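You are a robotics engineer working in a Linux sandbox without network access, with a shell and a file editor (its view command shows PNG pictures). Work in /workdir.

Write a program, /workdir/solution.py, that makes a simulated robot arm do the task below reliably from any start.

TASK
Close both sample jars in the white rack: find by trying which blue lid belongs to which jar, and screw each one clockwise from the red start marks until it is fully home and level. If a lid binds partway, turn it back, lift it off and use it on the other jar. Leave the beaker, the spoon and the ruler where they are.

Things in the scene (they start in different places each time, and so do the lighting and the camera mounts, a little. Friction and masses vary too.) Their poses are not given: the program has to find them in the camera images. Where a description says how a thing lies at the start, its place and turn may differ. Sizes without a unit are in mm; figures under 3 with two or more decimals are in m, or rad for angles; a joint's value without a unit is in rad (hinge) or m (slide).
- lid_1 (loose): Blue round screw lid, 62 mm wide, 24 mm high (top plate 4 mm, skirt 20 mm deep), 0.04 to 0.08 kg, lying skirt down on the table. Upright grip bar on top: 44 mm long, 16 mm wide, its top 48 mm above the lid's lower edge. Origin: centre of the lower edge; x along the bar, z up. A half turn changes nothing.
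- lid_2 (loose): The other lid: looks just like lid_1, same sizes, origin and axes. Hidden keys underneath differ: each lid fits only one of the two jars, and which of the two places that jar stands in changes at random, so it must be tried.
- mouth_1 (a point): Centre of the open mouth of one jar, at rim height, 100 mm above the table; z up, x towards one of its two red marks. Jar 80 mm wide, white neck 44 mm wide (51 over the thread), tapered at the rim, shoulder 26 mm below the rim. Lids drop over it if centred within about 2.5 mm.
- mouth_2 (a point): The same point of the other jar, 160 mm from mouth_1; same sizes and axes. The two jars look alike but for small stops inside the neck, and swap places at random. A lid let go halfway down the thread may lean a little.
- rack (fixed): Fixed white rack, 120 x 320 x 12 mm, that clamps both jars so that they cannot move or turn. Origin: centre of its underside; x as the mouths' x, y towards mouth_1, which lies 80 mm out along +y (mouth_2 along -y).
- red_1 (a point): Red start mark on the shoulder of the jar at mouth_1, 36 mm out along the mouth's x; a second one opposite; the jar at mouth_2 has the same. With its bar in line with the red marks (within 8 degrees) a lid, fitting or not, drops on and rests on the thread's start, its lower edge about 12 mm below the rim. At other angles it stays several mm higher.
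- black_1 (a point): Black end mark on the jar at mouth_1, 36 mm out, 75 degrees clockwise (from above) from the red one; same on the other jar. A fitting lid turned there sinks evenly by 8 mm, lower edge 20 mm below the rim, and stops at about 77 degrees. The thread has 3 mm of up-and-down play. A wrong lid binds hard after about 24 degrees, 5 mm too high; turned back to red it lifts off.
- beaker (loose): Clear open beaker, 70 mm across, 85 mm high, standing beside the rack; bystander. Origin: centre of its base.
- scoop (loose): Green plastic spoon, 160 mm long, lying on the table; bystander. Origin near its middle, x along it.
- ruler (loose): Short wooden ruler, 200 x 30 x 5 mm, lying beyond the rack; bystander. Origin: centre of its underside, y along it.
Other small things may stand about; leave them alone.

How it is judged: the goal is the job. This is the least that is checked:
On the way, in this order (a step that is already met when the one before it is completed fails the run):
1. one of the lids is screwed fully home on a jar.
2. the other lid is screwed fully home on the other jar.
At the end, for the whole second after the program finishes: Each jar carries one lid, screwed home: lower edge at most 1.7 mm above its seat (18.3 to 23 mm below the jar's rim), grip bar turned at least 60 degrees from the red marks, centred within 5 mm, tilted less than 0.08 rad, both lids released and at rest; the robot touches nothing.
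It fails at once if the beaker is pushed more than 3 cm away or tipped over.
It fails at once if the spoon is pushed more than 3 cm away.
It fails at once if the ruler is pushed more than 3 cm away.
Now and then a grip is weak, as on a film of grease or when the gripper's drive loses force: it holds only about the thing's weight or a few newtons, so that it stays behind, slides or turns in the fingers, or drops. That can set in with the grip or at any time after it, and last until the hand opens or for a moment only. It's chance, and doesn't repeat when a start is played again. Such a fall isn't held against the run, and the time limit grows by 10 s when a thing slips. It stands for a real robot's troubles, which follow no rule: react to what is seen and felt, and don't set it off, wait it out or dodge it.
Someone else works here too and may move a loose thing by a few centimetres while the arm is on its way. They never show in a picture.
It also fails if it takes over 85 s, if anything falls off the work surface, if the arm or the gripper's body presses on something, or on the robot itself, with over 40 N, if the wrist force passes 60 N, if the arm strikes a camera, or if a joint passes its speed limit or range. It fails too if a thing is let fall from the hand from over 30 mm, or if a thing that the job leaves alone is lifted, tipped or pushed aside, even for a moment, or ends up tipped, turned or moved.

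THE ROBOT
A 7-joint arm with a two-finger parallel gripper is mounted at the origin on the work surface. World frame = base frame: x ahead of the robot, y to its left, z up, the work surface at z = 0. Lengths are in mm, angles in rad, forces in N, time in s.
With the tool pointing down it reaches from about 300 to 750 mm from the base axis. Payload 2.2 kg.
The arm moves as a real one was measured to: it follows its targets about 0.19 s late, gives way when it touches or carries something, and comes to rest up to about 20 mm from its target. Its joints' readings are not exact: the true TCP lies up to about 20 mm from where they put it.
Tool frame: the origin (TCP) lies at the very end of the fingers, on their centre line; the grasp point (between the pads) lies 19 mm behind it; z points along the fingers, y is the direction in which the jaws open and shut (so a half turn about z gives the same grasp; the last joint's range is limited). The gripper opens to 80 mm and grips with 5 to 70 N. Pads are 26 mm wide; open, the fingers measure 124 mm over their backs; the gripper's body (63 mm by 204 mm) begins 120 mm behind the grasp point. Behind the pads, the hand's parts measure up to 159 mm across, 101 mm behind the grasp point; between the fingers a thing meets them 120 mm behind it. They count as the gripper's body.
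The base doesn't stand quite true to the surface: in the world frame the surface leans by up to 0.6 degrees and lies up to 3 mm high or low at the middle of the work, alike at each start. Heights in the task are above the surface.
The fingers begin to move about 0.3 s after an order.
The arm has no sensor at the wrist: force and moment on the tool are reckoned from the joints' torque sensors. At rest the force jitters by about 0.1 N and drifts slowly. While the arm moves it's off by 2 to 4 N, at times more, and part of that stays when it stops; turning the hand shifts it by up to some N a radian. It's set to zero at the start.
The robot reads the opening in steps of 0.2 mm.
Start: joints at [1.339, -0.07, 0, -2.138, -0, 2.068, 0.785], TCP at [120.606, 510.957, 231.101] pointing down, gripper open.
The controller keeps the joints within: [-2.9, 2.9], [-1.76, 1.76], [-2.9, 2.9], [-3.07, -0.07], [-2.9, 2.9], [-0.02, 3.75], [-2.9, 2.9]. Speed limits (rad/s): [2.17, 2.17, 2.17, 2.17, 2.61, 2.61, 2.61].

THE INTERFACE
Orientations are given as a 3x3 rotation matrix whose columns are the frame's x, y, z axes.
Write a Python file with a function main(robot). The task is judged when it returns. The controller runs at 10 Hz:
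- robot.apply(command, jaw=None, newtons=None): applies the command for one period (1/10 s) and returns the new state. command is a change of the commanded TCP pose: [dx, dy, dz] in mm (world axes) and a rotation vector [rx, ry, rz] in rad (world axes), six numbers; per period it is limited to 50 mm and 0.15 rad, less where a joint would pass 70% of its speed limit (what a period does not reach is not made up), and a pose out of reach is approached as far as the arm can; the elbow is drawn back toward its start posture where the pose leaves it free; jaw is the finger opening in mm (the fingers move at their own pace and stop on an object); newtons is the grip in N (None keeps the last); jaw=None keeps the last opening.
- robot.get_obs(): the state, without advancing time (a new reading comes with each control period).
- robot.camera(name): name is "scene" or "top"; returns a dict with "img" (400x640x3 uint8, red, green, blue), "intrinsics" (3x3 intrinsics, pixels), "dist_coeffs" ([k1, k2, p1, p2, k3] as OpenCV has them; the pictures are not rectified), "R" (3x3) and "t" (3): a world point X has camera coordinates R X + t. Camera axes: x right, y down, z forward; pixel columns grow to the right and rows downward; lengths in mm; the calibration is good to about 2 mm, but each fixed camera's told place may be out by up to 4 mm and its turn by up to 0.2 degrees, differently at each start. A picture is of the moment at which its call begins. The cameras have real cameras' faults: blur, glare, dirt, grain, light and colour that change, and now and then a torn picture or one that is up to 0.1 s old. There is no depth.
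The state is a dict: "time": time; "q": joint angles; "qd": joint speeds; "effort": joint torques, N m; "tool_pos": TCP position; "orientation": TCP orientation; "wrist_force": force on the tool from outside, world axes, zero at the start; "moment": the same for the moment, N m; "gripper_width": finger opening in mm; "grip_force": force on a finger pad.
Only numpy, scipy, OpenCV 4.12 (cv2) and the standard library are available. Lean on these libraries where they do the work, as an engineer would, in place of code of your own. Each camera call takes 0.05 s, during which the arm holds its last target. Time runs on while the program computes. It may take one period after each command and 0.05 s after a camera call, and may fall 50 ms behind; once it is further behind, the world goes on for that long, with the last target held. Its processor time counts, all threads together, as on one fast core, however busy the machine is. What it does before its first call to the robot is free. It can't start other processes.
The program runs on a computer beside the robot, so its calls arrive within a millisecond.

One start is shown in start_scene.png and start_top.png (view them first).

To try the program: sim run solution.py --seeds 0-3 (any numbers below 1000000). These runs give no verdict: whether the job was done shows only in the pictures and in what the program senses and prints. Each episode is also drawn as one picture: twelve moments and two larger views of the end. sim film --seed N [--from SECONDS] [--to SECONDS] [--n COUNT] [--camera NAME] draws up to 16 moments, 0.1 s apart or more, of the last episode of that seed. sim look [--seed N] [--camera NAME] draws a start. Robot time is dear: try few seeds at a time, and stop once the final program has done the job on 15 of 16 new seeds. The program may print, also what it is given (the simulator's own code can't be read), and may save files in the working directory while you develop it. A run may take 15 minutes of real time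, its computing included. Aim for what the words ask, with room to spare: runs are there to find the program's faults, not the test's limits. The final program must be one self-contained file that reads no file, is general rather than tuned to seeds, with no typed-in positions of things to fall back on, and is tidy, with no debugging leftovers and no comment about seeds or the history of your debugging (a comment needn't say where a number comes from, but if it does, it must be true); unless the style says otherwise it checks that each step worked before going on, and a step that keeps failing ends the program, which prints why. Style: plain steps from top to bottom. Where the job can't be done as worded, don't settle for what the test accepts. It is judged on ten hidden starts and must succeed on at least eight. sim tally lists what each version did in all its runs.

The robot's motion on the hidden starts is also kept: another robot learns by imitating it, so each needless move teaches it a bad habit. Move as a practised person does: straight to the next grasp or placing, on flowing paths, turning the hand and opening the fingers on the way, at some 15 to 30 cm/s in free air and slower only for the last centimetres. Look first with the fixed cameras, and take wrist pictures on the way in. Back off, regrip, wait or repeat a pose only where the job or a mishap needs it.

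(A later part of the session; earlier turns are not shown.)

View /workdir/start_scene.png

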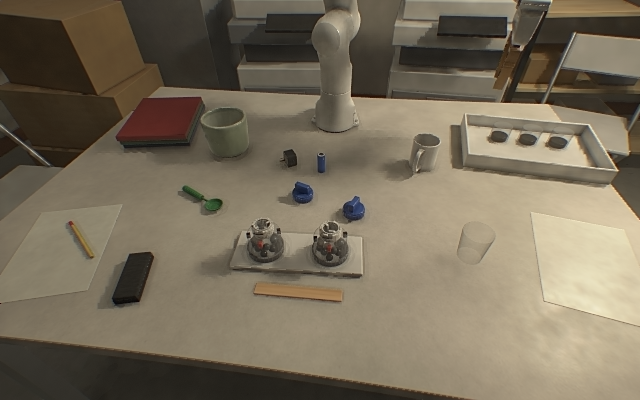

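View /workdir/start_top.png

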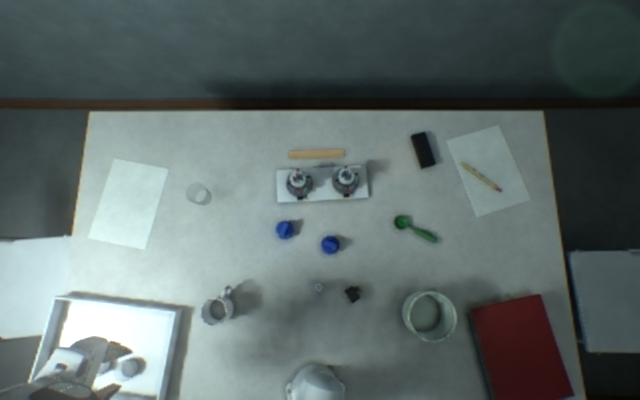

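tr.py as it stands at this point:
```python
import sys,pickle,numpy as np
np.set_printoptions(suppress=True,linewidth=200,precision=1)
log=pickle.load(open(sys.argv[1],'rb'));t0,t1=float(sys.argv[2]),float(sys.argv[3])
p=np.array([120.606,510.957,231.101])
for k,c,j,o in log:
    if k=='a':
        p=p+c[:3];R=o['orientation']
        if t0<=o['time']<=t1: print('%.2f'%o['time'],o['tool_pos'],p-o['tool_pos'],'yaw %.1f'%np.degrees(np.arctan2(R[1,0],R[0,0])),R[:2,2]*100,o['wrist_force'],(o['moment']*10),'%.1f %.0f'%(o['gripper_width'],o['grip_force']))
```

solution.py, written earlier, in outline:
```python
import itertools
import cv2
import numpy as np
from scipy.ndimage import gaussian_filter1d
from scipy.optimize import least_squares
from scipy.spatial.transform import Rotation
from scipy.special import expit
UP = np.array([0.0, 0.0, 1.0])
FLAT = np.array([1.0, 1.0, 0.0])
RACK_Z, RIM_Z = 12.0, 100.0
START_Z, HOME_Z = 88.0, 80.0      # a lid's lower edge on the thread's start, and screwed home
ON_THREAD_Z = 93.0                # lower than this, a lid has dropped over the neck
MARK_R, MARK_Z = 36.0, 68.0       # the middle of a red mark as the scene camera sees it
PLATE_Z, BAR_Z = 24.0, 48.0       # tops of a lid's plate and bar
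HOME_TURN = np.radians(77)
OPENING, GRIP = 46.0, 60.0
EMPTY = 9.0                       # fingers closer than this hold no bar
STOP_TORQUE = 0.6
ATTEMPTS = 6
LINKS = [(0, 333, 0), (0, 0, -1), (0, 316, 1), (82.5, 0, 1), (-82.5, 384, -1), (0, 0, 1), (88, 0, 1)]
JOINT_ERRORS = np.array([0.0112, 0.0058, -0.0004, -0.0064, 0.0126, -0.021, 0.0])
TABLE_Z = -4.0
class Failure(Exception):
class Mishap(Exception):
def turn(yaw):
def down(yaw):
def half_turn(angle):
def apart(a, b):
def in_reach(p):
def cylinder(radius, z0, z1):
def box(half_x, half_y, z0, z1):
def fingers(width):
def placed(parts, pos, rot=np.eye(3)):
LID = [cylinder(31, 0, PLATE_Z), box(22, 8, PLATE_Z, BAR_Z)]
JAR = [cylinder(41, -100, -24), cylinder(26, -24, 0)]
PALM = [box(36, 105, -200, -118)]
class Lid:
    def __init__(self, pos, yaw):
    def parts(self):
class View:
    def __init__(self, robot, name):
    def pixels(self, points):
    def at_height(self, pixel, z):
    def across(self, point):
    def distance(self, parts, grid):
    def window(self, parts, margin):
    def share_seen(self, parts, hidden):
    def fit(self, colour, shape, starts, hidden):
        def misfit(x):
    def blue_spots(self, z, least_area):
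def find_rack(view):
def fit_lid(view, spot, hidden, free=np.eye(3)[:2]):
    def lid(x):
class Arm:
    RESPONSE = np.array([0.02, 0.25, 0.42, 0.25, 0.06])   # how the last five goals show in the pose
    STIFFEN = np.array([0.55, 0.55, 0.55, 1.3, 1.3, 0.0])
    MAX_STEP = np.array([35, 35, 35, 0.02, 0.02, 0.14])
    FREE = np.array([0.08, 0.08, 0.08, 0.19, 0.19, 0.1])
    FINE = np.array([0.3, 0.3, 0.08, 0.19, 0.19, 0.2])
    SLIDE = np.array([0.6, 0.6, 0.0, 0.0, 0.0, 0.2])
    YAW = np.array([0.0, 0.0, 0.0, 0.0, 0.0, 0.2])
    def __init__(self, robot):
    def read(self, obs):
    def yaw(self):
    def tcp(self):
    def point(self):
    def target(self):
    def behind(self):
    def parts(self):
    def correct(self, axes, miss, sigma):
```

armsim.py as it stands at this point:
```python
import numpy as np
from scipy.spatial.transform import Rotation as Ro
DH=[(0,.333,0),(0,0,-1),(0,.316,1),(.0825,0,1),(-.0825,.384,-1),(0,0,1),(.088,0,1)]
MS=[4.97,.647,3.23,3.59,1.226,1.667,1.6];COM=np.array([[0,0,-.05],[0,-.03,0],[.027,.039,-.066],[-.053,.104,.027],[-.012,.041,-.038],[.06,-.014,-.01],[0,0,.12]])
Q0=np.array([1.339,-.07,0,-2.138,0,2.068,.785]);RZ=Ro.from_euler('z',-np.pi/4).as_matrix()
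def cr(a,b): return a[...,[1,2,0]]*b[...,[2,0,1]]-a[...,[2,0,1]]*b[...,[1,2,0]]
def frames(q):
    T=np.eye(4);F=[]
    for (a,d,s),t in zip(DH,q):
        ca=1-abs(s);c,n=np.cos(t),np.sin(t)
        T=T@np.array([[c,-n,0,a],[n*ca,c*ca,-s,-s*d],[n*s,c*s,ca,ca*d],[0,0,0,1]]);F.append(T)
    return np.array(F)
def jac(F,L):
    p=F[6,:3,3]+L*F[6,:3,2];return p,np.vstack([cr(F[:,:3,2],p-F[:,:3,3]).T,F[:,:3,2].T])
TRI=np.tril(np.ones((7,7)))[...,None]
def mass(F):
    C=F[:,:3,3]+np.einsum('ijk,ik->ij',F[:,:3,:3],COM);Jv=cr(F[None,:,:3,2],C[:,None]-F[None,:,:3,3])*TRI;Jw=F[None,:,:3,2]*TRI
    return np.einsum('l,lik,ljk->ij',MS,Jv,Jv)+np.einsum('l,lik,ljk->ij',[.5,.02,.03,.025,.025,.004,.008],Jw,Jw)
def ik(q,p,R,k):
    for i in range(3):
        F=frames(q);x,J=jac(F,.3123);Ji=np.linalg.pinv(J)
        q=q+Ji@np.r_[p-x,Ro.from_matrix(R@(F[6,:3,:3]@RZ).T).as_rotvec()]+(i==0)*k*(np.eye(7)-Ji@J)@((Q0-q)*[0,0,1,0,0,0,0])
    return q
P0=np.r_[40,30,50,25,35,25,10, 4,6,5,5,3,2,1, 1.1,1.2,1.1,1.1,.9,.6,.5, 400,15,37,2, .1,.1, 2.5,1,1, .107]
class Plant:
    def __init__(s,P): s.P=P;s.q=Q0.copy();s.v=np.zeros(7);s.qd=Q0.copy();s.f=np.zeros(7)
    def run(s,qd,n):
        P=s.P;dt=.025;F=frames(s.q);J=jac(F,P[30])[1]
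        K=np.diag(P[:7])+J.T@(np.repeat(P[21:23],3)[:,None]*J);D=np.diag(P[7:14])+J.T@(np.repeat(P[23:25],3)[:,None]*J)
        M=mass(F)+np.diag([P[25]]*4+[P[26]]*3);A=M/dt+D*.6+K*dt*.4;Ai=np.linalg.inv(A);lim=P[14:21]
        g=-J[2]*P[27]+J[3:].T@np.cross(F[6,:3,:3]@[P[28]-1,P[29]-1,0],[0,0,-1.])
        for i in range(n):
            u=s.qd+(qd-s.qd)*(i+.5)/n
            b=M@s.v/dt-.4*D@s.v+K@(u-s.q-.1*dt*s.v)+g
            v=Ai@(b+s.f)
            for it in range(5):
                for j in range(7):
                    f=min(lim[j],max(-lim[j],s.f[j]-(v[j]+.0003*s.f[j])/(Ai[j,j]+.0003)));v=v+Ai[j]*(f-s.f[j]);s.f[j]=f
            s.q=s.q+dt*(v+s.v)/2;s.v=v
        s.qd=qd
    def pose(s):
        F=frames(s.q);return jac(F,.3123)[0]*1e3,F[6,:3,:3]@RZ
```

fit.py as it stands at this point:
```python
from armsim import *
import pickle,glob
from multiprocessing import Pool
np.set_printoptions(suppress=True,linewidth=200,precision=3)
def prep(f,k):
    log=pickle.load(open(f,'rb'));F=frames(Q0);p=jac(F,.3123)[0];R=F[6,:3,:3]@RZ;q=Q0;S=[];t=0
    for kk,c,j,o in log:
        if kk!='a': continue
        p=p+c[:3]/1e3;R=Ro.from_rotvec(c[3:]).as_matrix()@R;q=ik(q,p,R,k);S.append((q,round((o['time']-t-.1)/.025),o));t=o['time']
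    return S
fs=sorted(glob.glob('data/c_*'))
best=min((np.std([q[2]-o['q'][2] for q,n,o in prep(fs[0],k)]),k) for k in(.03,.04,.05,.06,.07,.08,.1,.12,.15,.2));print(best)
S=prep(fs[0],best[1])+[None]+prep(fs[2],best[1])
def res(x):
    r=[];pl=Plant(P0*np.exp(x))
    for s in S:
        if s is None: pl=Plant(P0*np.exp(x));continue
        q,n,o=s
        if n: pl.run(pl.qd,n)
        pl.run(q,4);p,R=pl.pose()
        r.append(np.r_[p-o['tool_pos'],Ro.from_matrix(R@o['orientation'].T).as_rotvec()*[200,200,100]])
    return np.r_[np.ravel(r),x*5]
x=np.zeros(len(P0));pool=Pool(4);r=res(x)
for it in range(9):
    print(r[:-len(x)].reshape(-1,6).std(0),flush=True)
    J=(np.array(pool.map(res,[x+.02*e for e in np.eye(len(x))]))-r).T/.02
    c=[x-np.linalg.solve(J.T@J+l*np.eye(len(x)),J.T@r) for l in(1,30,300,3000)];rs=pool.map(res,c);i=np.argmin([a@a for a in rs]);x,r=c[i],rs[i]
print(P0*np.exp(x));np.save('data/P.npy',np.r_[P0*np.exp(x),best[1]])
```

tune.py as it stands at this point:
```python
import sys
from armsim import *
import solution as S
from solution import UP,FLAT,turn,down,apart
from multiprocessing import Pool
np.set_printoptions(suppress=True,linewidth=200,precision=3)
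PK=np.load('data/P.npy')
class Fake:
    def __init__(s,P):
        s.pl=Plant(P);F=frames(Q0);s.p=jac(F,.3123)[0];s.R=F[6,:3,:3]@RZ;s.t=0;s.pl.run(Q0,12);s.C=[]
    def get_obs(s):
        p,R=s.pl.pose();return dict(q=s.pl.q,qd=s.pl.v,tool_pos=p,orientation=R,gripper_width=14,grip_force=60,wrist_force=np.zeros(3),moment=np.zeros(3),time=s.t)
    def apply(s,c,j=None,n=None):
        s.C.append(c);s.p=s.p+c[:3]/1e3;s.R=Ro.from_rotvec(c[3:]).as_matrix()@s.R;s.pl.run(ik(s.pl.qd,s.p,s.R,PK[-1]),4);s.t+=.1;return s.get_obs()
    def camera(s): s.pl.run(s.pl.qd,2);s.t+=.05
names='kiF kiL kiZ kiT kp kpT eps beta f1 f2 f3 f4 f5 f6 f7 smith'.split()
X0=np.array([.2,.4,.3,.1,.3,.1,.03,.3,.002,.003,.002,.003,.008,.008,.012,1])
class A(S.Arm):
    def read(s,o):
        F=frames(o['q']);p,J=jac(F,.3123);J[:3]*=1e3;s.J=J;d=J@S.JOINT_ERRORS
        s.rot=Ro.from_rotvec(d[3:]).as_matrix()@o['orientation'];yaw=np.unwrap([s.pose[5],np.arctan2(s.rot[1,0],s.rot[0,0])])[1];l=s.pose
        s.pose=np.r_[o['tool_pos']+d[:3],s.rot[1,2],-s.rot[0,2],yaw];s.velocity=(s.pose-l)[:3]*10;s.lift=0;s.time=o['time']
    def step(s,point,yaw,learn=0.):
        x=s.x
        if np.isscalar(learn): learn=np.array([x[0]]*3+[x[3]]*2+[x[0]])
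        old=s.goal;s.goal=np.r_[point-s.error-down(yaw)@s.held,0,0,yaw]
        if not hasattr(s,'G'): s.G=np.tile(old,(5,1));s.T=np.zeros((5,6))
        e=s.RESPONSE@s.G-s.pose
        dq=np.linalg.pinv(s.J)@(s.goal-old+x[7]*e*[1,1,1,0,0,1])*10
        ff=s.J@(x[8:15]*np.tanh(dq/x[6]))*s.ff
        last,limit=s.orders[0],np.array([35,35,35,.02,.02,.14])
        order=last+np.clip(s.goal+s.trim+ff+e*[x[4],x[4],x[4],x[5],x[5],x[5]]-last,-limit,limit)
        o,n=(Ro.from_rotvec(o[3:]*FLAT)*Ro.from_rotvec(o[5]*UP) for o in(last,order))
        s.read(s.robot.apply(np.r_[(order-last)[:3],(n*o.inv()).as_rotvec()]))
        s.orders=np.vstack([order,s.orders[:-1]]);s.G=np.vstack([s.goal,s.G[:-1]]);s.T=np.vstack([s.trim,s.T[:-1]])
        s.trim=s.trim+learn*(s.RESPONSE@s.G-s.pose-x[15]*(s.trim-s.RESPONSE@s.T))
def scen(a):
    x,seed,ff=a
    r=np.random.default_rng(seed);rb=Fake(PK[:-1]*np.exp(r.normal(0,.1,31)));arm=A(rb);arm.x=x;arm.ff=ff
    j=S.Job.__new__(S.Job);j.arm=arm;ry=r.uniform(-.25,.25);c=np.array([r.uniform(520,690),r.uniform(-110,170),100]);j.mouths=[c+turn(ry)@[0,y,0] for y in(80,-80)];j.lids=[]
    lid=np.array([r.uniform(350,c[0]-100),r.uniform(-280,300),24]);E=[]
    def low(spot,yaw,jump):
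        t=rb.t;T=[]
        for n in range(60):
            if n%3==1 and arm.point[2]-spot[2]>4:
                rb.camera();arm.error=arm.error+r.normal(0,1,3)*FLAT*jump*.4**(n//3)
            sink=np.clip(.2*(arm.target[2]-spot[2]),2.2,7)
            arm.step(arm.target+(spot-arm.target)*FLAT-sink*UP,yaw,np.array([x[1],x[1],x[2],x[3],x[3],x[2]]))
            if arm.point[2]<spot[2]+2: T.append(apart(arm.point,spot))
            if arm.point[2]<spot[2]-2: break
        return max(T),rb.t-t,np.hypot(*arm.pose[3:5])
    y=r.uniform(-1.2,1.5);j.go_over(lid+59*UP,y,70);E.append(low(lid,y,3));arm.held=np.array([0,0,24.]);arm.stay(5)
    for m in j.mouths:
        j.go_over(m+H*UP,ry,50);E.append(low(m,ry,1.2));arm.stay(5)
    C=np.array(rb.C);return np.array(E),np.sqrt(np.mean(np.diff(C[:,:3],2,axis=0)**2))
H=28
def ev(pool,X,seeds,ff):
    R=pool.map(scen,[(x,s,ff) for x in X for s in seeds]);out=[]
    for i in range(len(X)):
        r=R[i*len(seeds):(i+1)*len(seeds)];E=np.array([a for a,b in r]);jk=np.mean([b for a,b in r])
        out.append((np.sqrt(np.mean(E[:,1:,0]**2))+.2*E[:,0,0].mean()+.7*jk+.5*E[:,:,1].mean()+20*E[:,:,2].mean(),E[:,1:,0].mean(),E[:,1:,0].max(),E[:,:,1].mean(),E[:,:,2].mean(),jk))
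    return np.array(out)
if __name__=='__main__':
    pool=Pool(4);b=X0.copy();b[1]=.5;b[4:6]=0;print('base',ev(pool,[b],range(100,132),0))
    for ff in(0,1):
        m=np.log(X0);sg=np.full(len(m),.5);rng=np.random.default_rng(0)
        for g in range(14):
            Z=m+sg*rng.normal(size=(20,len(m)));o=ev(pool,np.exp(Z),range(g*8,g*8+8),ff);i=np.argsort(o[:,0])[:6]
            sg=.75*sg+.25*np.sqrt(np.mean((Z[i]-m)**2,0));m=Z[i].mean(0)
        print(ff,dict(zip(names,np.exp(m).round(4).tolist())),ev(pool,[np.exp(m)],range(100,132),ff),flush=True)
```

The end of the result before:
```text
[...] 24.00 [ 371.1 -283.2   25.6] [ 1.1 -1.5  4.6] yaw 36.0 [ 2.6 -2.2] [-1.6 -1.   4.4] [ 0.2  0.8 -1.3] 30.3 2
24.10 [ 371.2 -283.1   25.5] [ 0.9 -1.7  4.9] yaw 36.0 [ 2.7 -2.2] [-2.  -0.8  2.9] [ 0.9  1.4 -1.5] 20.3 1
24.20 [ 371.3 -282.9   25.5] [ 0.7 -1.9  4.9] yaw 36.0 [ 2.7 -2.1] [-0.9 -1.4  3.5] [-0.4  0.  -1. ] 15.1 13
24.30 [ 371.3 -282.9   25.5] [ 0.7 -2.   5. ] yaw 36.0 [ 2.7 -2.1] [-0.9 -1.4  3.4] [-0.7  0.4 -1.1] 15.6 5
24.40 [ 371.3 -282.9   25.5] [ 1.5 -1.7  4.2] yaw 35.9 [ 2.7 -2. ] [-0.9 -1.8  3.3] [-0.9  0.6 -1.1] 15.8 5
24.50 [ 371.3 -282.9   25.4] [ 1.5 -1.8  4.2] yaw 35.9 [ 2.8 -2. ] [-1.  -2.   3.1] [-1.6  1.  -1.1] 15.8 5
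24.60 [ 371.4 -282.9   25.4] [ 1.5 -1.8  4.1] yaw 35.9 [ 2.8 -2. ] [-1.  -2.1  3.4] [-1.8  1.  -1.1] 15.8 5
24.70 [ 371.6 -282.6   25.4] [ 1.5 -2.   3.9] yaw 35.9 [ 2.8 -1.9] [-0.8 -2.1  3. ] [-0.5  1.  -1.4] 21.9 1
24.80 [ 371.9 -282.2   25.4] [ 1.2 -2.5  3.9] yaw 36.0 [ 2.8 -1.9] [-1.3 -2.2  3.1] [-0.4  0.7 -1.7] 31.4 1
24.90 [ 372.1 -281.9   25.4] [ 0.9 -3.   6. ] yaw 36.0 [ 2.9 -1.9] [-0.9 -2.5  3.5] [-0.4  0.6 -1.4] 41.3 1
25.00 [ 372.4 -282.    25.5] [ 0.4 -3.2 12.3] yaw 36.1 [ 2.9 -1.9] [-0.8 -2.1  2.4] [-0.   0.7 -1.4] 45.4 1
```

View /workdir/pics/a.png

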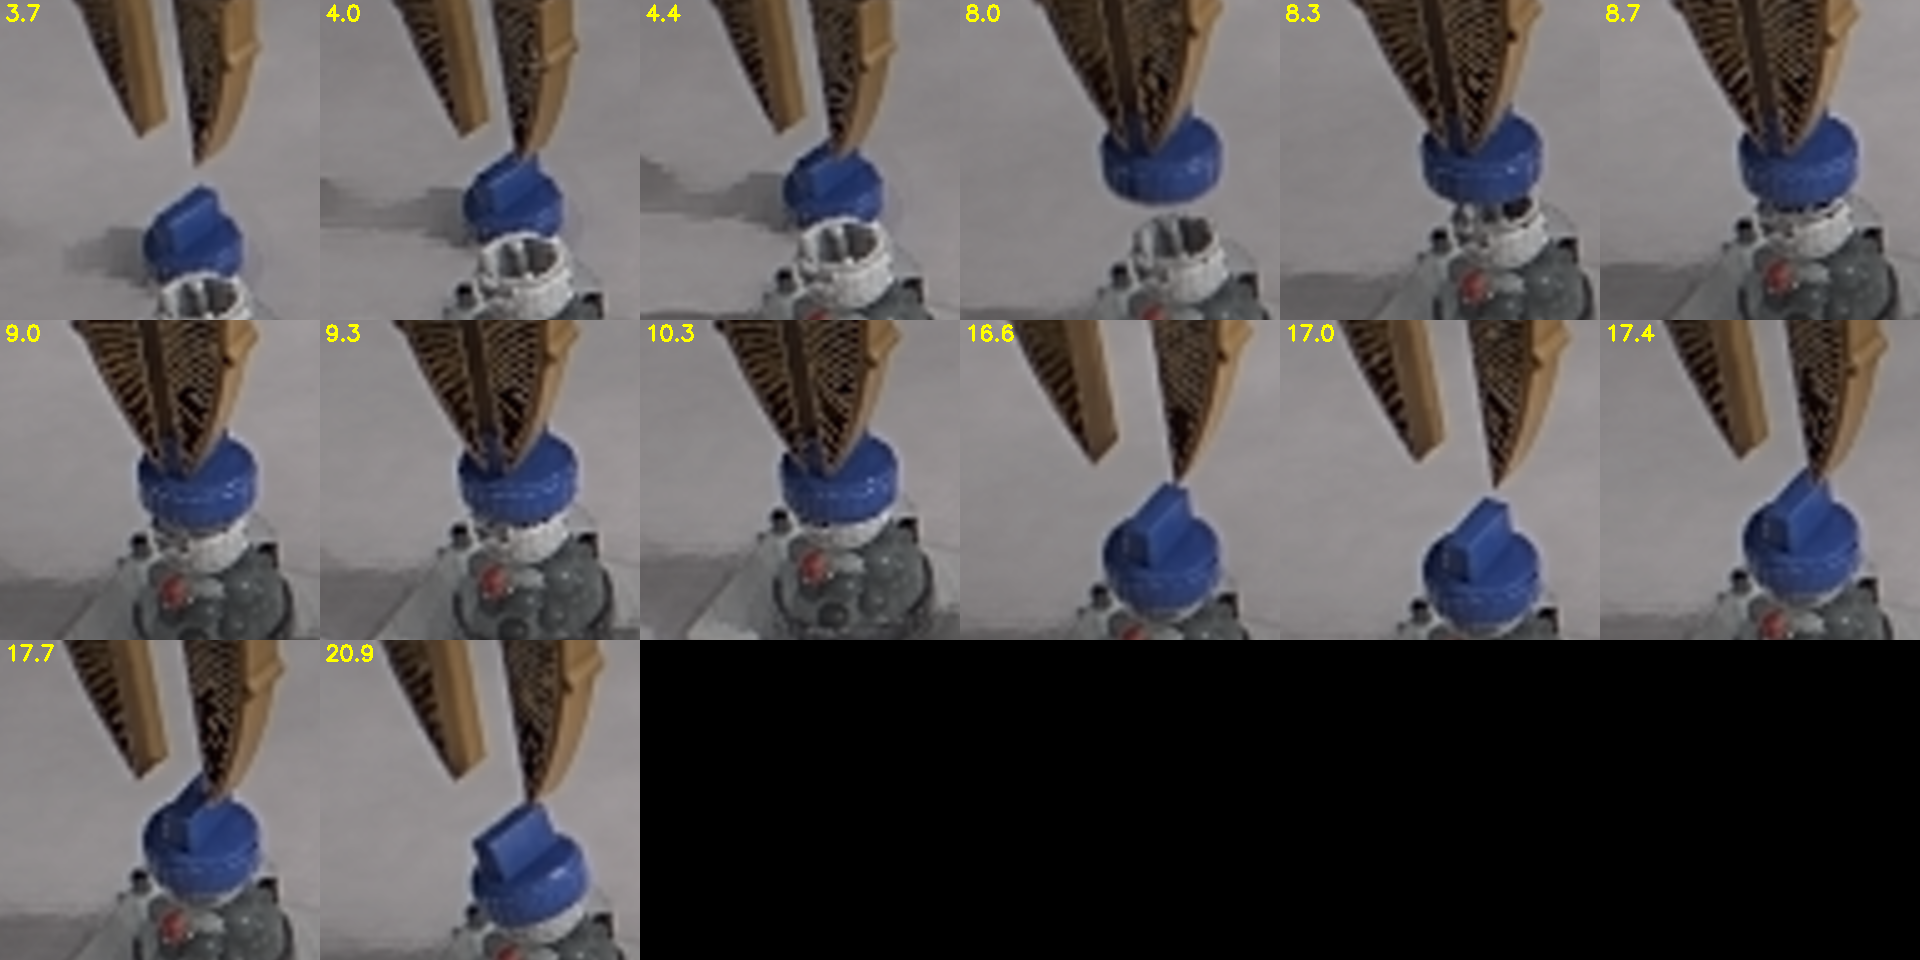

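```bash
cd /workdir; sim film --seed 4 --from 18.6 --to 21.6 --n 12 --camera scene; python3 tr.py data/r_218645_7125.pkl 20.3 21.5;python3 tr.py data/r_218645_7125.pkl 15.2 16.7
```

```text
picture: /workdir/pics/part_0_4.png
20.35 [ 548.4 -154.3  114.6] [-0.1 -4.7 12.2] yaw -21.0 [ 3.2 -1.8] [1.9 6.6 1.7] [10.3 -2.  -3.4] 41.6 1
20.45 [ 548.9 -154.4  115. ] [-0.7 -4.6 22.8] yaw -21.0 [ 3.3 -1.8] [3.  7.4 0.4] [11.7 -3.5 -3.7] 45.4 0
20.55 [ 551.  -155.   117.8] [-3.1 -3.9 36.4] yaw -21.0 [ 3.7 -1.9] [ 2.7  5.  -0.5] [ 8.4 -3.4 -2.5] 45.9 0
20.65 [ 552.5 -155.4  126. ] [-6.  -3.1 45.7] yaw -21.0 [ 3.8 -1.9] [ 2.7  6.5 -2.4] [10.6 -4.3 -3.1] 46.1 0
20.75 [ 552.9 -155.5  140.4] [-7.6 -2.7 43.8] yaw -21.0 [ 3.4 -1.8] [ 2.1  5.6 -1.5] [ 9.2 -2.7 -2.7] 46.1 0
20.85 [ 553.  -155.5  158.1] [-8.5 -2.7 32.6] yaw -21.0 [ 3.3 -1.8] [2.3 4.8 0.5] [ 8.  -2.6 -2.2] 46.1 0
20.95 [ 552.9 -155.5  173.3] [-8.9 -2.7 17.5] yaw -21.0 [ 3.7 -1.8] [1.9 5.9 1.1] [ 9.1 -2.1 -3. ] 46.1 0
21.10 [ 551.6 -155.1  184. ] [-10.2  -4.    3.7] yaw -21.0 [ 4.2 -1.9] [0.7 6.7 1.6] [10.5  0.1 -3.4] 46.1 0
21.20 [ 550.4 -155.1  184.1] [-14.9  -7.   -0.9] yaw -21.0 [ 3.9 -1.9] [2.2 6.1 0.5] [ 9.6 -2.1 -2.9] 46.1 0
21.30 [ 547.7 -155.9  182.3] [-22.4 -10.8  -1.2] yaw -21.1 [ 3.3 -1.9] [2.4 6.  0.7] [ 9.5 -2.7 -2.7] 46.1 0
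21.40 [ 542.6 -158.8  178.3] [-31.9 -14.5  -0.8] yaw -21.5 [ 2.4 -1.7] [3.7 6.8 0.2] [10.6 -4.9 -3.2] 46.1 0
21.50 [ 532.4 -164.4  172.5] [-41.  -17.    0.3] yaw -22.3 [ 1.  -1.4] [ 2.8  7.1 -0.8] [10.9 -4.  -3.4] 46.1 0
15.25 [ 548.4 -153.7  122.4] [-11.2   8.   -2.7] yaw -11.9 [ 4.2 -1.9] [5.3 3.5 3.5] [  1.7 -11.4  -2.4] 12.2 60
15.35 [ 548.5 -153.3  122.4] [-13.9   7.5  -2.7] yaw -11.9 [ 4.2 -1.9] [5.  3.3 3.5] [  1.8 -10.3  -2.6] 12.2 60
15.45 [ 548.6 -153.1  122.4] [-11.2   9.7   1.3] yaw -11.8 [ 4.2 -1.9] [4.6 3.8 4.2] [ 2.4 -9.7 -2.9] 12.2 60
15.55 [ 548.8 -152.6  122.5] [-12.2   8.1   1.4] yaw -11.8 [ 4.2 -1.9] [4.8 3.  3.4] [ 1.6 -9.8 -2.2] 12.2 60
15.65 [ 549.  -151.6  122.5] [-12.1   6.1   1.9] yaw -11.7 [ 4.2 -1.9] [4.4 4.1 3.1] [ 3.6 -8.7 -2.4] 12.2 60
15.75 [ 548.8 -150.9  122.2] [-10.7   4.8   3.1] yaw -11.6 [ 4.1 -1.8] [2.4 6.1 0.9] [ 9.3 -2.6 -2.6] 18.7 0
15.85 [ 546.6 -149.7  120.1] [-7.6  3.3  5.9] yaw -11.6 [ 3.7 -1.7] [1.4 5.4 0.8] [ 8.4 -0.4 -2.5] 28.0 0
15.95 [ 545.6 -149.1  119.1] [-5.2  2.  10.6] yaw -11.6 [ 3.5 -1.6] [ 1.9  5.6 -0.2] [ 8.9 -1.9 -2.6] 37.9 0
16.05 [ 545.6 -149.1  119.2] [-4.4  1.4 18.8] yaw -11.6 [ 3.5 -1.6] [ 1.9  5.6 -0.3] [ 8.9 -2.  -2.5] 44.8 0
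16.15 [ 546.  -149.2  120.6] [-4.5  1.1 30.4] yaw -11.6 [ 3.7 -1.7] [0.5 5.3 0.1] [ 8.3  0.4 -2.5] 45.9 0
16.25 [ 545.9 -149.1  126.3] [-4.4  0.8 42.3] yaw -11.6 [ 3.7 -1.6] [ 0.   4.8 -2.6] [ 8.  -0.1 -2.4] 46.1 0
16.35 [ 545.9 -149.   138.3] [-4.2  0.3 44.1] yaw -11.6 [ 3.4 -1.5] [ 1.4  6.  -1. ] [ 9.5 -1.3 -2.8] 46.1 0
16.45 [ 546.7 -149.2  154.9] [-4.8  0.1 35.1] yaw -11.6 [ 3.4 -1.5] [ 2.6  6.8 -0.4] [10.9 -3.3 -2.9] 46.1 0
16.55 [ 547.7 -149.4  170.7] [-6.3  0.  20.4] yaw -11.6 [ 3.9 -1.6] [ 1.6  6.2 -0.3] [10.5 -2.1 -3.1] 46.1 0
16.70 [ 547.3 -149.3  183.2] [-6.6 -0.5  4.1] yaw -11.6 [ 4.4 -1.7] [2.2 5.3 1.2] [ 8.4 -2.3 -2.2] 46.1 0
```

```bash
cd /workdir; python3 -c "
import cv2
a=cv2.imread('pics/part_0_4.png');print(a.shape)"; sim film --seed 4 --from 19.0 --to 21.4 --n 4 --camera scene; ls -la pics/part*
```

View /workdir/pics/part_0_4.png

```text
(675, 1200, 3)
picture: /workdir/pics/part_1_4.png
-rw-r--r-- 1 agent agent  730632 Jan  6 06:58 pics/part_0_4.png
-rw-r--r-- 1 agent agent 1297806 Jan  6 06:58 pics/part_1_4.png
```

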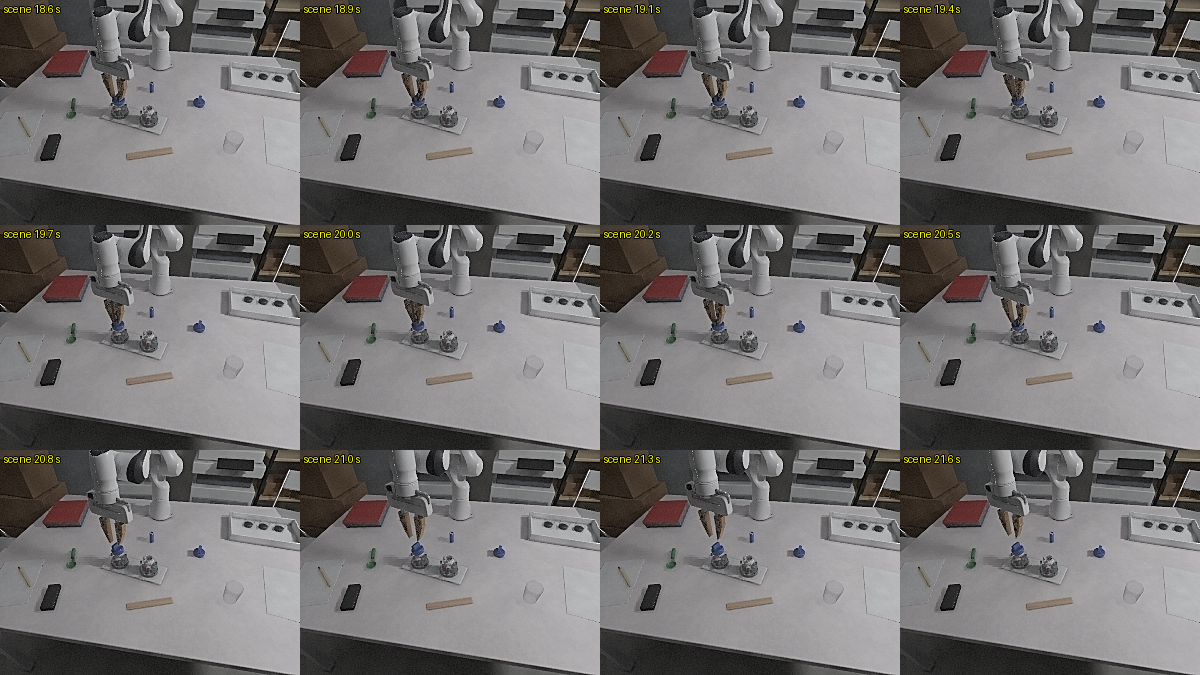

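```bash
cd /workdir; cat > t7.py <<'E'
from solution import *
import pickle,glob
np.set_printoptions(suppress=True,linewidth=200,precision=1)
class Rb:
    def __init__(s,c): s.c=c
    def camera(s,n): return s.c
def top_yaw(view,pos,r,ch):
    g=np.mgrid[-30:31:2,-30:31:2].reshape(2,-1).T
    px=view.pixels(np.c_[g,np.full(len(g),40)]+pos).astype(np.float32).reshape(31,31,2)
    im=cv2.remap(np.ascontiguousarray(view.img@np.float32(ch)),px,None,cv2.INTER_CUBIC)
    gx,gy=np.gradient(cv2.GaussianBlur(im,(0,0),1))
    w=np.hypot(*g.T).reshape(31,31)<r
    return np.angle(np.sum(w*(gx+1j*gy)**2))/2+np.pi/2
E=[];O=[]
for f in sorted(glob.glob('data/g_*')):
    d=pickle.load(open(f,'rb'))
    for k in range(2):
        s=View(Rb(d['scene'][k]),0);t=View(Rb(d['top'][k]),0);r=find_rack(s);J=[p for y in(80,-80) for p in placed(JAR,r[:3]+turn(r[3])@[0,y,0])]
        for sp in t.blue_spots(0,100):
            l,sc=fit_lid(s,sp,J)
            if sc<.8: print('rej',sp,sc);continue
            x,q=t.fit(t.blue,lambda x:placed(LID[:1],np.r_[x,0]),[sp[:2]],[])
            O.append(np.r_[l.pos[:2]-x,q,sc])
            E.append([np.degrees(half_turn(top_yaw(t,np.r_[x,0],r,ch)-l.yaw)) for r in(12,16,20) for ch in([0,0,1],[1,1,1])])
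E=np.abs(E);print(np.median(E,0),np.percentile(E,90,0),E.max(0));O=np.array(O);np.set_printoptions(precision=2);print(O.mean(0),O.std(0),O.min(0))
E
python3 t7.py
```

```text
[4.1 3.3 4.6 2.8 5.3 4.7] [10.6  8.6 10.6  7.8 12.1 11. ] [13.3 13.3 16.  14.4 52.6 72.7]
[ 4.48 -0.15  0.92  0.94] [5.01 2.56 0.02 0.02] [-8.5  -6.79  0.85  0.87]
```

```bash
cd /workdir; python3 - <<'E'
s=open('armsim.py').read()
s=s.replace("2.5,1,1, .107]","2.5,1,1, .107, .02,.02]")
s=s.replace("s.f=np.zeros(7)","s.f=np.zeros(7);s.H=[Q0]*6;s.u=Q0")
s=s.replace("            u=s.qd+(qd-s.qd)*(i+.5)/n\n","            s.H=[s.qd+(qd-s.qd)*(i+1)/n]+s.H[:5];k=min(3.99,P[31]/dt);a=k%1;k=int(k)\n            s.u=s.u+(s.H[k]*(1-a)+s.H[k+1]*a-s.u)*dt/(dt+P[32]);u=s.u\n")
open('armsim.py','w').write(s)
s=open('fit.py').read()
i=s.index("best=min");j=s.index("x=np.zeros(len(P0))")
s=s[:i]+'''best=(0,.07)
SEG=[prep(fs[0],.07)[:200]]
for f in sorted(glob.glob('data/r_2186*')):
    cur=[];first=True
    for s in prep(f,.07):
        z=s[2]['tool_pos'][2];first&=z>35
        if z>130 or first: cur.append(s)
        else:
            if len(cur)>12: SEG.append(cur)
            cur=[]
print(len(SEG),sum(map(len,SEG)))
def res(x):
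    r=[]
    for S in SEG:
      pl=Plant(P0*np.exp(x));pl.q=S[0][2]['q'];pl.v=S[0][2]['qd'];pl.qd=pl.u=S[0][0];pl.H=[pl.qd]*6
      for i,(q,n,o) in enumerate(S[1:]):
        if n: pl.run(pl.qd,n)
        pl.run(q,4);p,R=pl.pose()
        r.append(np.r_[p-o['tool_pos'],Ro.from_matrix(R@o['orientation'].T).as_rotvec()*[200,200,100]]*min(1,i/6))
    return np.r_[np.ravel(r),x*4]
'''+s[j:]
open('fit.py','w').write(s)
E
OMP_NUM_THREADS=1 python3 fit.py; python3 tr.py data/r_218657_12371.pkl 6.8 10.8
```

```text
16 602
[3.489 4.333 2.181 0.571 0.868 1.874]
[1.188 1.121 0.876 0.509 0.667 0.253]
[1.007 0.763 0.693 0.375 0.437 0.198]
[0.937 0.655 0.64  0.35  0.424 0.15 ]
[0.925 0.628 0.626 0.34  0.419 0.143]
[0.918 0.62  0.62  0.336 0.415 0.139]
[0.913 0.615 0.618 0.335 0.412 0.138]
[0.909 0.61  0.616 0.335 0.41  0.137]
[0.906 0.607 0.615 0.335 0.408 0.137]
[ 66.885  25.022  66.378  38.676  49.888  20.281   9.71    8.89    5.723   6.039   8.502   5.16    1.714   1.094   1.232   1.071   0.907   1.117   1.09    0.639   0.575 414.651  18.597  39.161
   2.535   0.084   0.048   4.174   0.546   1.28    0.109   0.058   0.022]
6.85 [507.4 164.2 161.9] [ 11.8 -27.6  22.2] yaw 53.7 [5.1 0.2] [-0.1  0.1 -0.4] [ 0.5  1.2 -0.2] 13.8 60
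6.95 [514.3 153.5 170.1] [ 12.5 -28.4  14.3] yaw 45.7 [ 5.4 -0.1] [-0.8 -0.3  0.5] [-0.1  0.5 -0.8] 13.8 60
7.05 [520.  141.3 175.2] [ 15.  -27.3   8.6] yaw 37.6 [ 5.3 -0.4] [-1.2 -1.2 -0.9] [ 0.9  0.9 -1.4] 13.8 60
7.15 [525.5 128.4 178.3] [ 19.2 -25.4   4.6] yaw 29.6 [ 5.  -0.7] [-1.1 -1.2 -0.1] [ 0.4  1.2 -1.1] 13.8 60
7.25 [532.8 115.9 179.3] [ 22.1 -23.8   2.4] yaw 21.6 [ 4.9 -1.1] [-2.7 -1.4  0.1] [ 0.2  0.5 -2.1] 13.8 60
7.35 [541.8 104.  178.6] [ 22.7 -23.    2.5] yaw 13.6 [ 4.8 -1.6] [-2.   0.1 -0.8] [ 0.6  0.5 -1.4] 13.8 60
7.45 [551.4  92.2 177. ] [ 21.6 -22.6   3.9] yaw 5.7 [ 4.8 -2.3] [-2.5 -0.9 -2. ] [ 2.  -0.1 -2.1] 13.8 60
7.55 [560.9  79.7 175.5] [ 20.3 -21.5   4.7] yaw -1.2 [ 4.5 -3. ] [-3.5 -1.4 -0.2] [ 0.7 -0.4 -3. ] 13.8 60
7.65 [569.9  67.6 174.3] [ 18.4 -19.    2.7] yaw -6.3 [ 4.2 -3. ] [-2.5 -1.4 -1.9] [ 2.2 -0.4 -1.9] 13.8 60
7.75 [578.4  56.3 172.9] [ 14.1 -13.6   0.6] yaw -9.6 [ 4.  -2.3] [-1.8 -1.3 -1.1] [ 1.3 -0.3 -1.3] 13.8 60
7.85 [585.   45.9 170.3] [ 7.3 -3.3 -3.9] yaw -11.4 [ 3.9 -1.7] [-2.4 -1.5 -0.7] [ 0.3 -1.3 -2.1] 13.8 60
8.00 [587.6  37.  163.3] [ 6.4  5.5 -3.4] yaw -12.3 [ 3.  -2.1] [-1.6 -2.5 -0.6] [ 0.1 -0.3 -1.2] 13.8 60
8.10 [586.7  37.1 158.4] [ 8.5  8.4 -2. ] yaw -12.3 [ 2.2 -2.4] [-2.3 -1.9  0.2] [ 0.2 -0.4 -1.5] 13.8 60
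8.20 [587.1  39.3 154.2] [10.8  5.5 -2.1] yaw -12.2 [ 2.  -2.5] [-2.4 -1.  -1.3] [ 1.4  0.  -1.3] 13.8 60
8.35 [592.   42.4 149.6] [ 9.2  0.1 -1.5] yaw -12.1 [ 3.2 -2.2] [-2.5 -1.  -0.7] [ 1.8 -0.3 -1.4] 13.8 60
8.45 [594.4  42.  146.9] [ 4.5 -2.6 -1.3] yaw -12.3 [ 3.7 -1.9] [-0.6 -1.1 -0.9] [ 1.9 -0.4 -0.3] 13.8 60
8.55 [594.4  39.3 143.8] [ 2.9 -0.9 -0.6] yaw -12.6 [ 3.4 -1.9] [-2.8 -1.8 -1.5] [ 1.8 -0.8 -1.6] 13.8 60
8.70 [593.3  35.4 139.6] [4.5 3.8 1.2] yaw -13.0 [ 2.7 -1.9] [-2.8 -1.7 -1.2] [ 0.9 -0.5 -1.7] 13.8 60
8.80 [592.8  35.  137.8] [5.9 7.  3.3] yaw -13.0 [ 2.4 -1.9] [-1.6 -2.7 -1.3] [ 1.2  0.4 -0.3] 13.8 60
8.90 [594.1  36.5 137.1] [5.2 6.5 3.3] yaw -12.9 [ 2.8 -1.7] [-1.1 -1.6 -1.3] [ 1.1  0.2 -0.5] 13.8 60
9.05 [596.6  40.  137.2] [2.4 2.4 0.5] yaw -12.6 [ 3.6 -1.5] [-2.5 -1.4 -0.8] [ 1.4 -0.6 -1.6] 13.8 60
9.15 [596.9  41.1 136.6] [ 0.1 -1.3 -0.1] yaw -12.5 [ 3.7 -1.4] [-2.4 -1.8 -0.9] [ 1.8 -0.7 -1.5] 13.8 60
9.25 [596.4  40.5 135.2] [-0.2 -2.4  0.6] yaw -12.4 [ 3.4 -1.3] [-2.2 -1.5 -1.6] [ 2.  -0.3 -1.2] 13.8 60
9.40 [595.8  37.4 132.8] [0.5 0.2 2.6] yaw -12.2 [ 3.  -1.3] [-2.9 -1.2 -0.9] [ 0.8 -0.4 -1.9] 13.8 60
9.50 [595.5  35.9 131.9] [0.9 3.4 2. ] yaw -12.0 [ 2.8 -1.3] [-2.6 -1.9 -0.5] [ 0.6 -0.5 -1.7] 13.8 60
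9.60 [595.4  35.9 131.3] [0.9 4.7 2.6] yaw -11.9 [ 2.9 -1.2] [-3.1 -1.9 -0.3] [ 0.4 -0.6 -1.9] 13.8 60
9.70 [595.5  37.3 130.3] [0.8 3.8 3.1] yaw -11.8 [ 3.2 -1. ] [-2.6 -1.4 -0.2] [ 0.4 -0.4 -1.6] 13.8 60
9.80 [595.3  39.2 129.4] [0.8 1.3 1.7] yaw -11.6 [ 3.3 -0.9] [-3.  -1.2 -0.7] [ 1.  -0.5 -2.1] 13.8 60
9.90 [594.7  40.3 128.7] [ 1.4 -1.4  2.1] yaw -11.5 [ 3.2 -0.8] [-2.6 -1.5 -2. ] [ 2.3 -0.7 -1.5] 13.8 60
10.00 [594.2  40.2 128. ] [ 2.4 -2.7  0.5] yaw -11.5 [ 3.1 -0.7] [-2.6 -1.8 -1.4] [ 1.9 -0.2 -1.3] 13.8 60
10.10 [594.2  39.  127.2] [ 2.9 -2.2 -1.3] yaw -11.5 [ 3.1 -0.7] [-2.  -1.6 -1.7] [ 1.6 -0.3 -0.9] 13.8 60
10.20 [594.6  37.6 125.5] [ 2.7 -0.6 -2.2] yaw -11.5 [ 3.3 -0.6] [-2.1 -1.6 -1.1] [ 1.  -0.2 -1.2] 13.8 60
10.30 [594.9  36.8 123. ] [ 2.3  1.  -2.1] yaw -11.5 [ 3.3 -0.6] [-1.9 -1.7 -1.2] [ 0.9 -0.2 -1.1] 13.8 60
10.40 [594.9  37.1 120.2] [ 2.2  1.1 -1.2] yaw -11.5 [ 3.3 -0.6] [-2.8 -1.6 -0.6] [ 0.8  0.  -1.6] 13.8 60
10.50 [594.7  38.  117.5] [ 2.4  0.1 -0.4] yaw -11.4 [ 3.1 -0.6] [-3.1 -1.7 -1.6] [ 1.7 -0.5 -1.9] 13.8 60
10.60 [595.   38.6 116.4] [ 2.2 -1.  -1.2] yaw -11.4 [ 3.2 -0.5] [-3.4 -2.2  1.5] [ 1.   1.  -1.6] 13.8 60
10.70 [595.2  38.7 116.3] [ 1.9 -1.4 -3.9] yaw -11.4 [ 3.2 -0.5] [-3.6 -1.6  3. ] [ 0.9  4.5 -1.2] 13.8 60
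10.80 [595.1  38.6 116.1] [ 1.9 -0.6 -0.4] yaw -11.4 [ 3.3 -0.4] [-4.2 -1.5  4.6] [ 2.1  5.3 -1. ] 13.8 60
```

```bash
cd /workdir; python3 - <<'E'
s=open('tune.py').read()
s=s.replace("r.normal(0,.1,31)","r.normal(0,.08,33)")
s=s.replace("names='kiF kiL kiZ kiT kp kpT eps beta f1 f2 f3 f4 f5 f6 f7 smith'.split()","names='kiF kiL kiZ kiT kp kpT eps beta f1 f2 f3 f4 f5 f6 f7 kpZ kd kdT kiY'.split()")
s=s.replace("X0=np.array([.2,.4,.3,.1,.3,.1,.03,.3,.002,.003,.002,.003,.008,.008,.012,1])","X0=np.array([.08,.2,.08,.12,.25,.5,.05,.2,.002,.003,.002,.003,.008,.008,.012,.3,.3,.3,.2])")
s=s.replace("e*[x[4],x[4],x[4],x[5],x[5],x[5]]","e*[x[4],x[4],x[15],x[5],x[5],0]+(e-getattr(s,'e',e))*[x[16],x[16],x[16],x[17],x[17],0]")
s=s.replace("        o,n=(Ro","        s.e=e\n        o,n=(Ro")
s=s.replace("-s.pose-x[15]*(s.trim-s.RESPONSE@s.T))","-s.pose)").replace("x[3],x[3],x[2]]))","x[3],x[3],x[18]]))").replace("H=28","H=38")
s=s.replace("b=X0.copy();b[1]=.5;b[4:6]=0;","b=X0.copy();b[:6]=[.08,.3,.08,.19,.55,1.3];b[15:18]=[.55,0,0];")
s=s.replace("+20*E[:,:,2].mean()","+15*E[:,:,2].mean()")
open('tune.py','w').write(s)
E
time OMP_NUM_THREADS=1 python3 tune.py
```

```text
multiprocessing.pool.RemoteTraceback: 
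"""
Traceback (most recent call last):
  File "/workdir/tune.py", line 53, in scen
    y=r.uniform(-1.2,1.5);j.go_over(lid+59*UP,y,70);E.append(low(lid,y,3));arm.held=np.array([0,0,24.]);arm.stay(5)
                          ~~~~~~~~~^^^^^^^^^^^^^^^^
  File "/workdir/solution.py", line 489, in go_over
    self.arm.travel(legs + [spot], yaw, end_speed)
    ~~~~~~~~~~~~~~~^^^^^^^^^^^^^^^^^^^^^^^^^^^^^^^
  File "/workdir/solution.py", line 360, in travel
    self.step(np.array([np.interp(now, t, c) for c in path.T]),
    ~~~~~~~~~^^^^^^^^^^^^^^^^^^^^^^^^^^^^^^^^^^^^^^^^^^^^^^^^^^
  File "/workdir/tune.py", line 31, in step
    last,limit=s.orders[0],np.array([35,35,35,.02,.02,.14])
               ^^^^^^^^
AttributeError: 'A' object has no attribute 'orders'. Did you mean: 'order'?
"""

The above exception was the direct cause of the following exception:

Traceback (most recent call last):
  File "/workdir/tune.py", line 65, in <module>
    pool=Pool(4);b=X0.copy();b[:6]=[.08,.3,.08,.19,.55,1.3];b[15:18]=[.55,0,0];print('base',ev(pool,[b],range(100,132),0))
                                                                                            ~~^^^^^^^^^^^^^^^^^^^^^^^^^^^
  File "/workdir/tune.py", line 59, in ev
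    R=pool.map(scen,[(x,s,ff) for x in X for s in seeds]);out=[]
AttributeError: 'A' object has no attribute 'orders'

real	0m0.422s
user	0m0.416s
sys	0m0.059s
```

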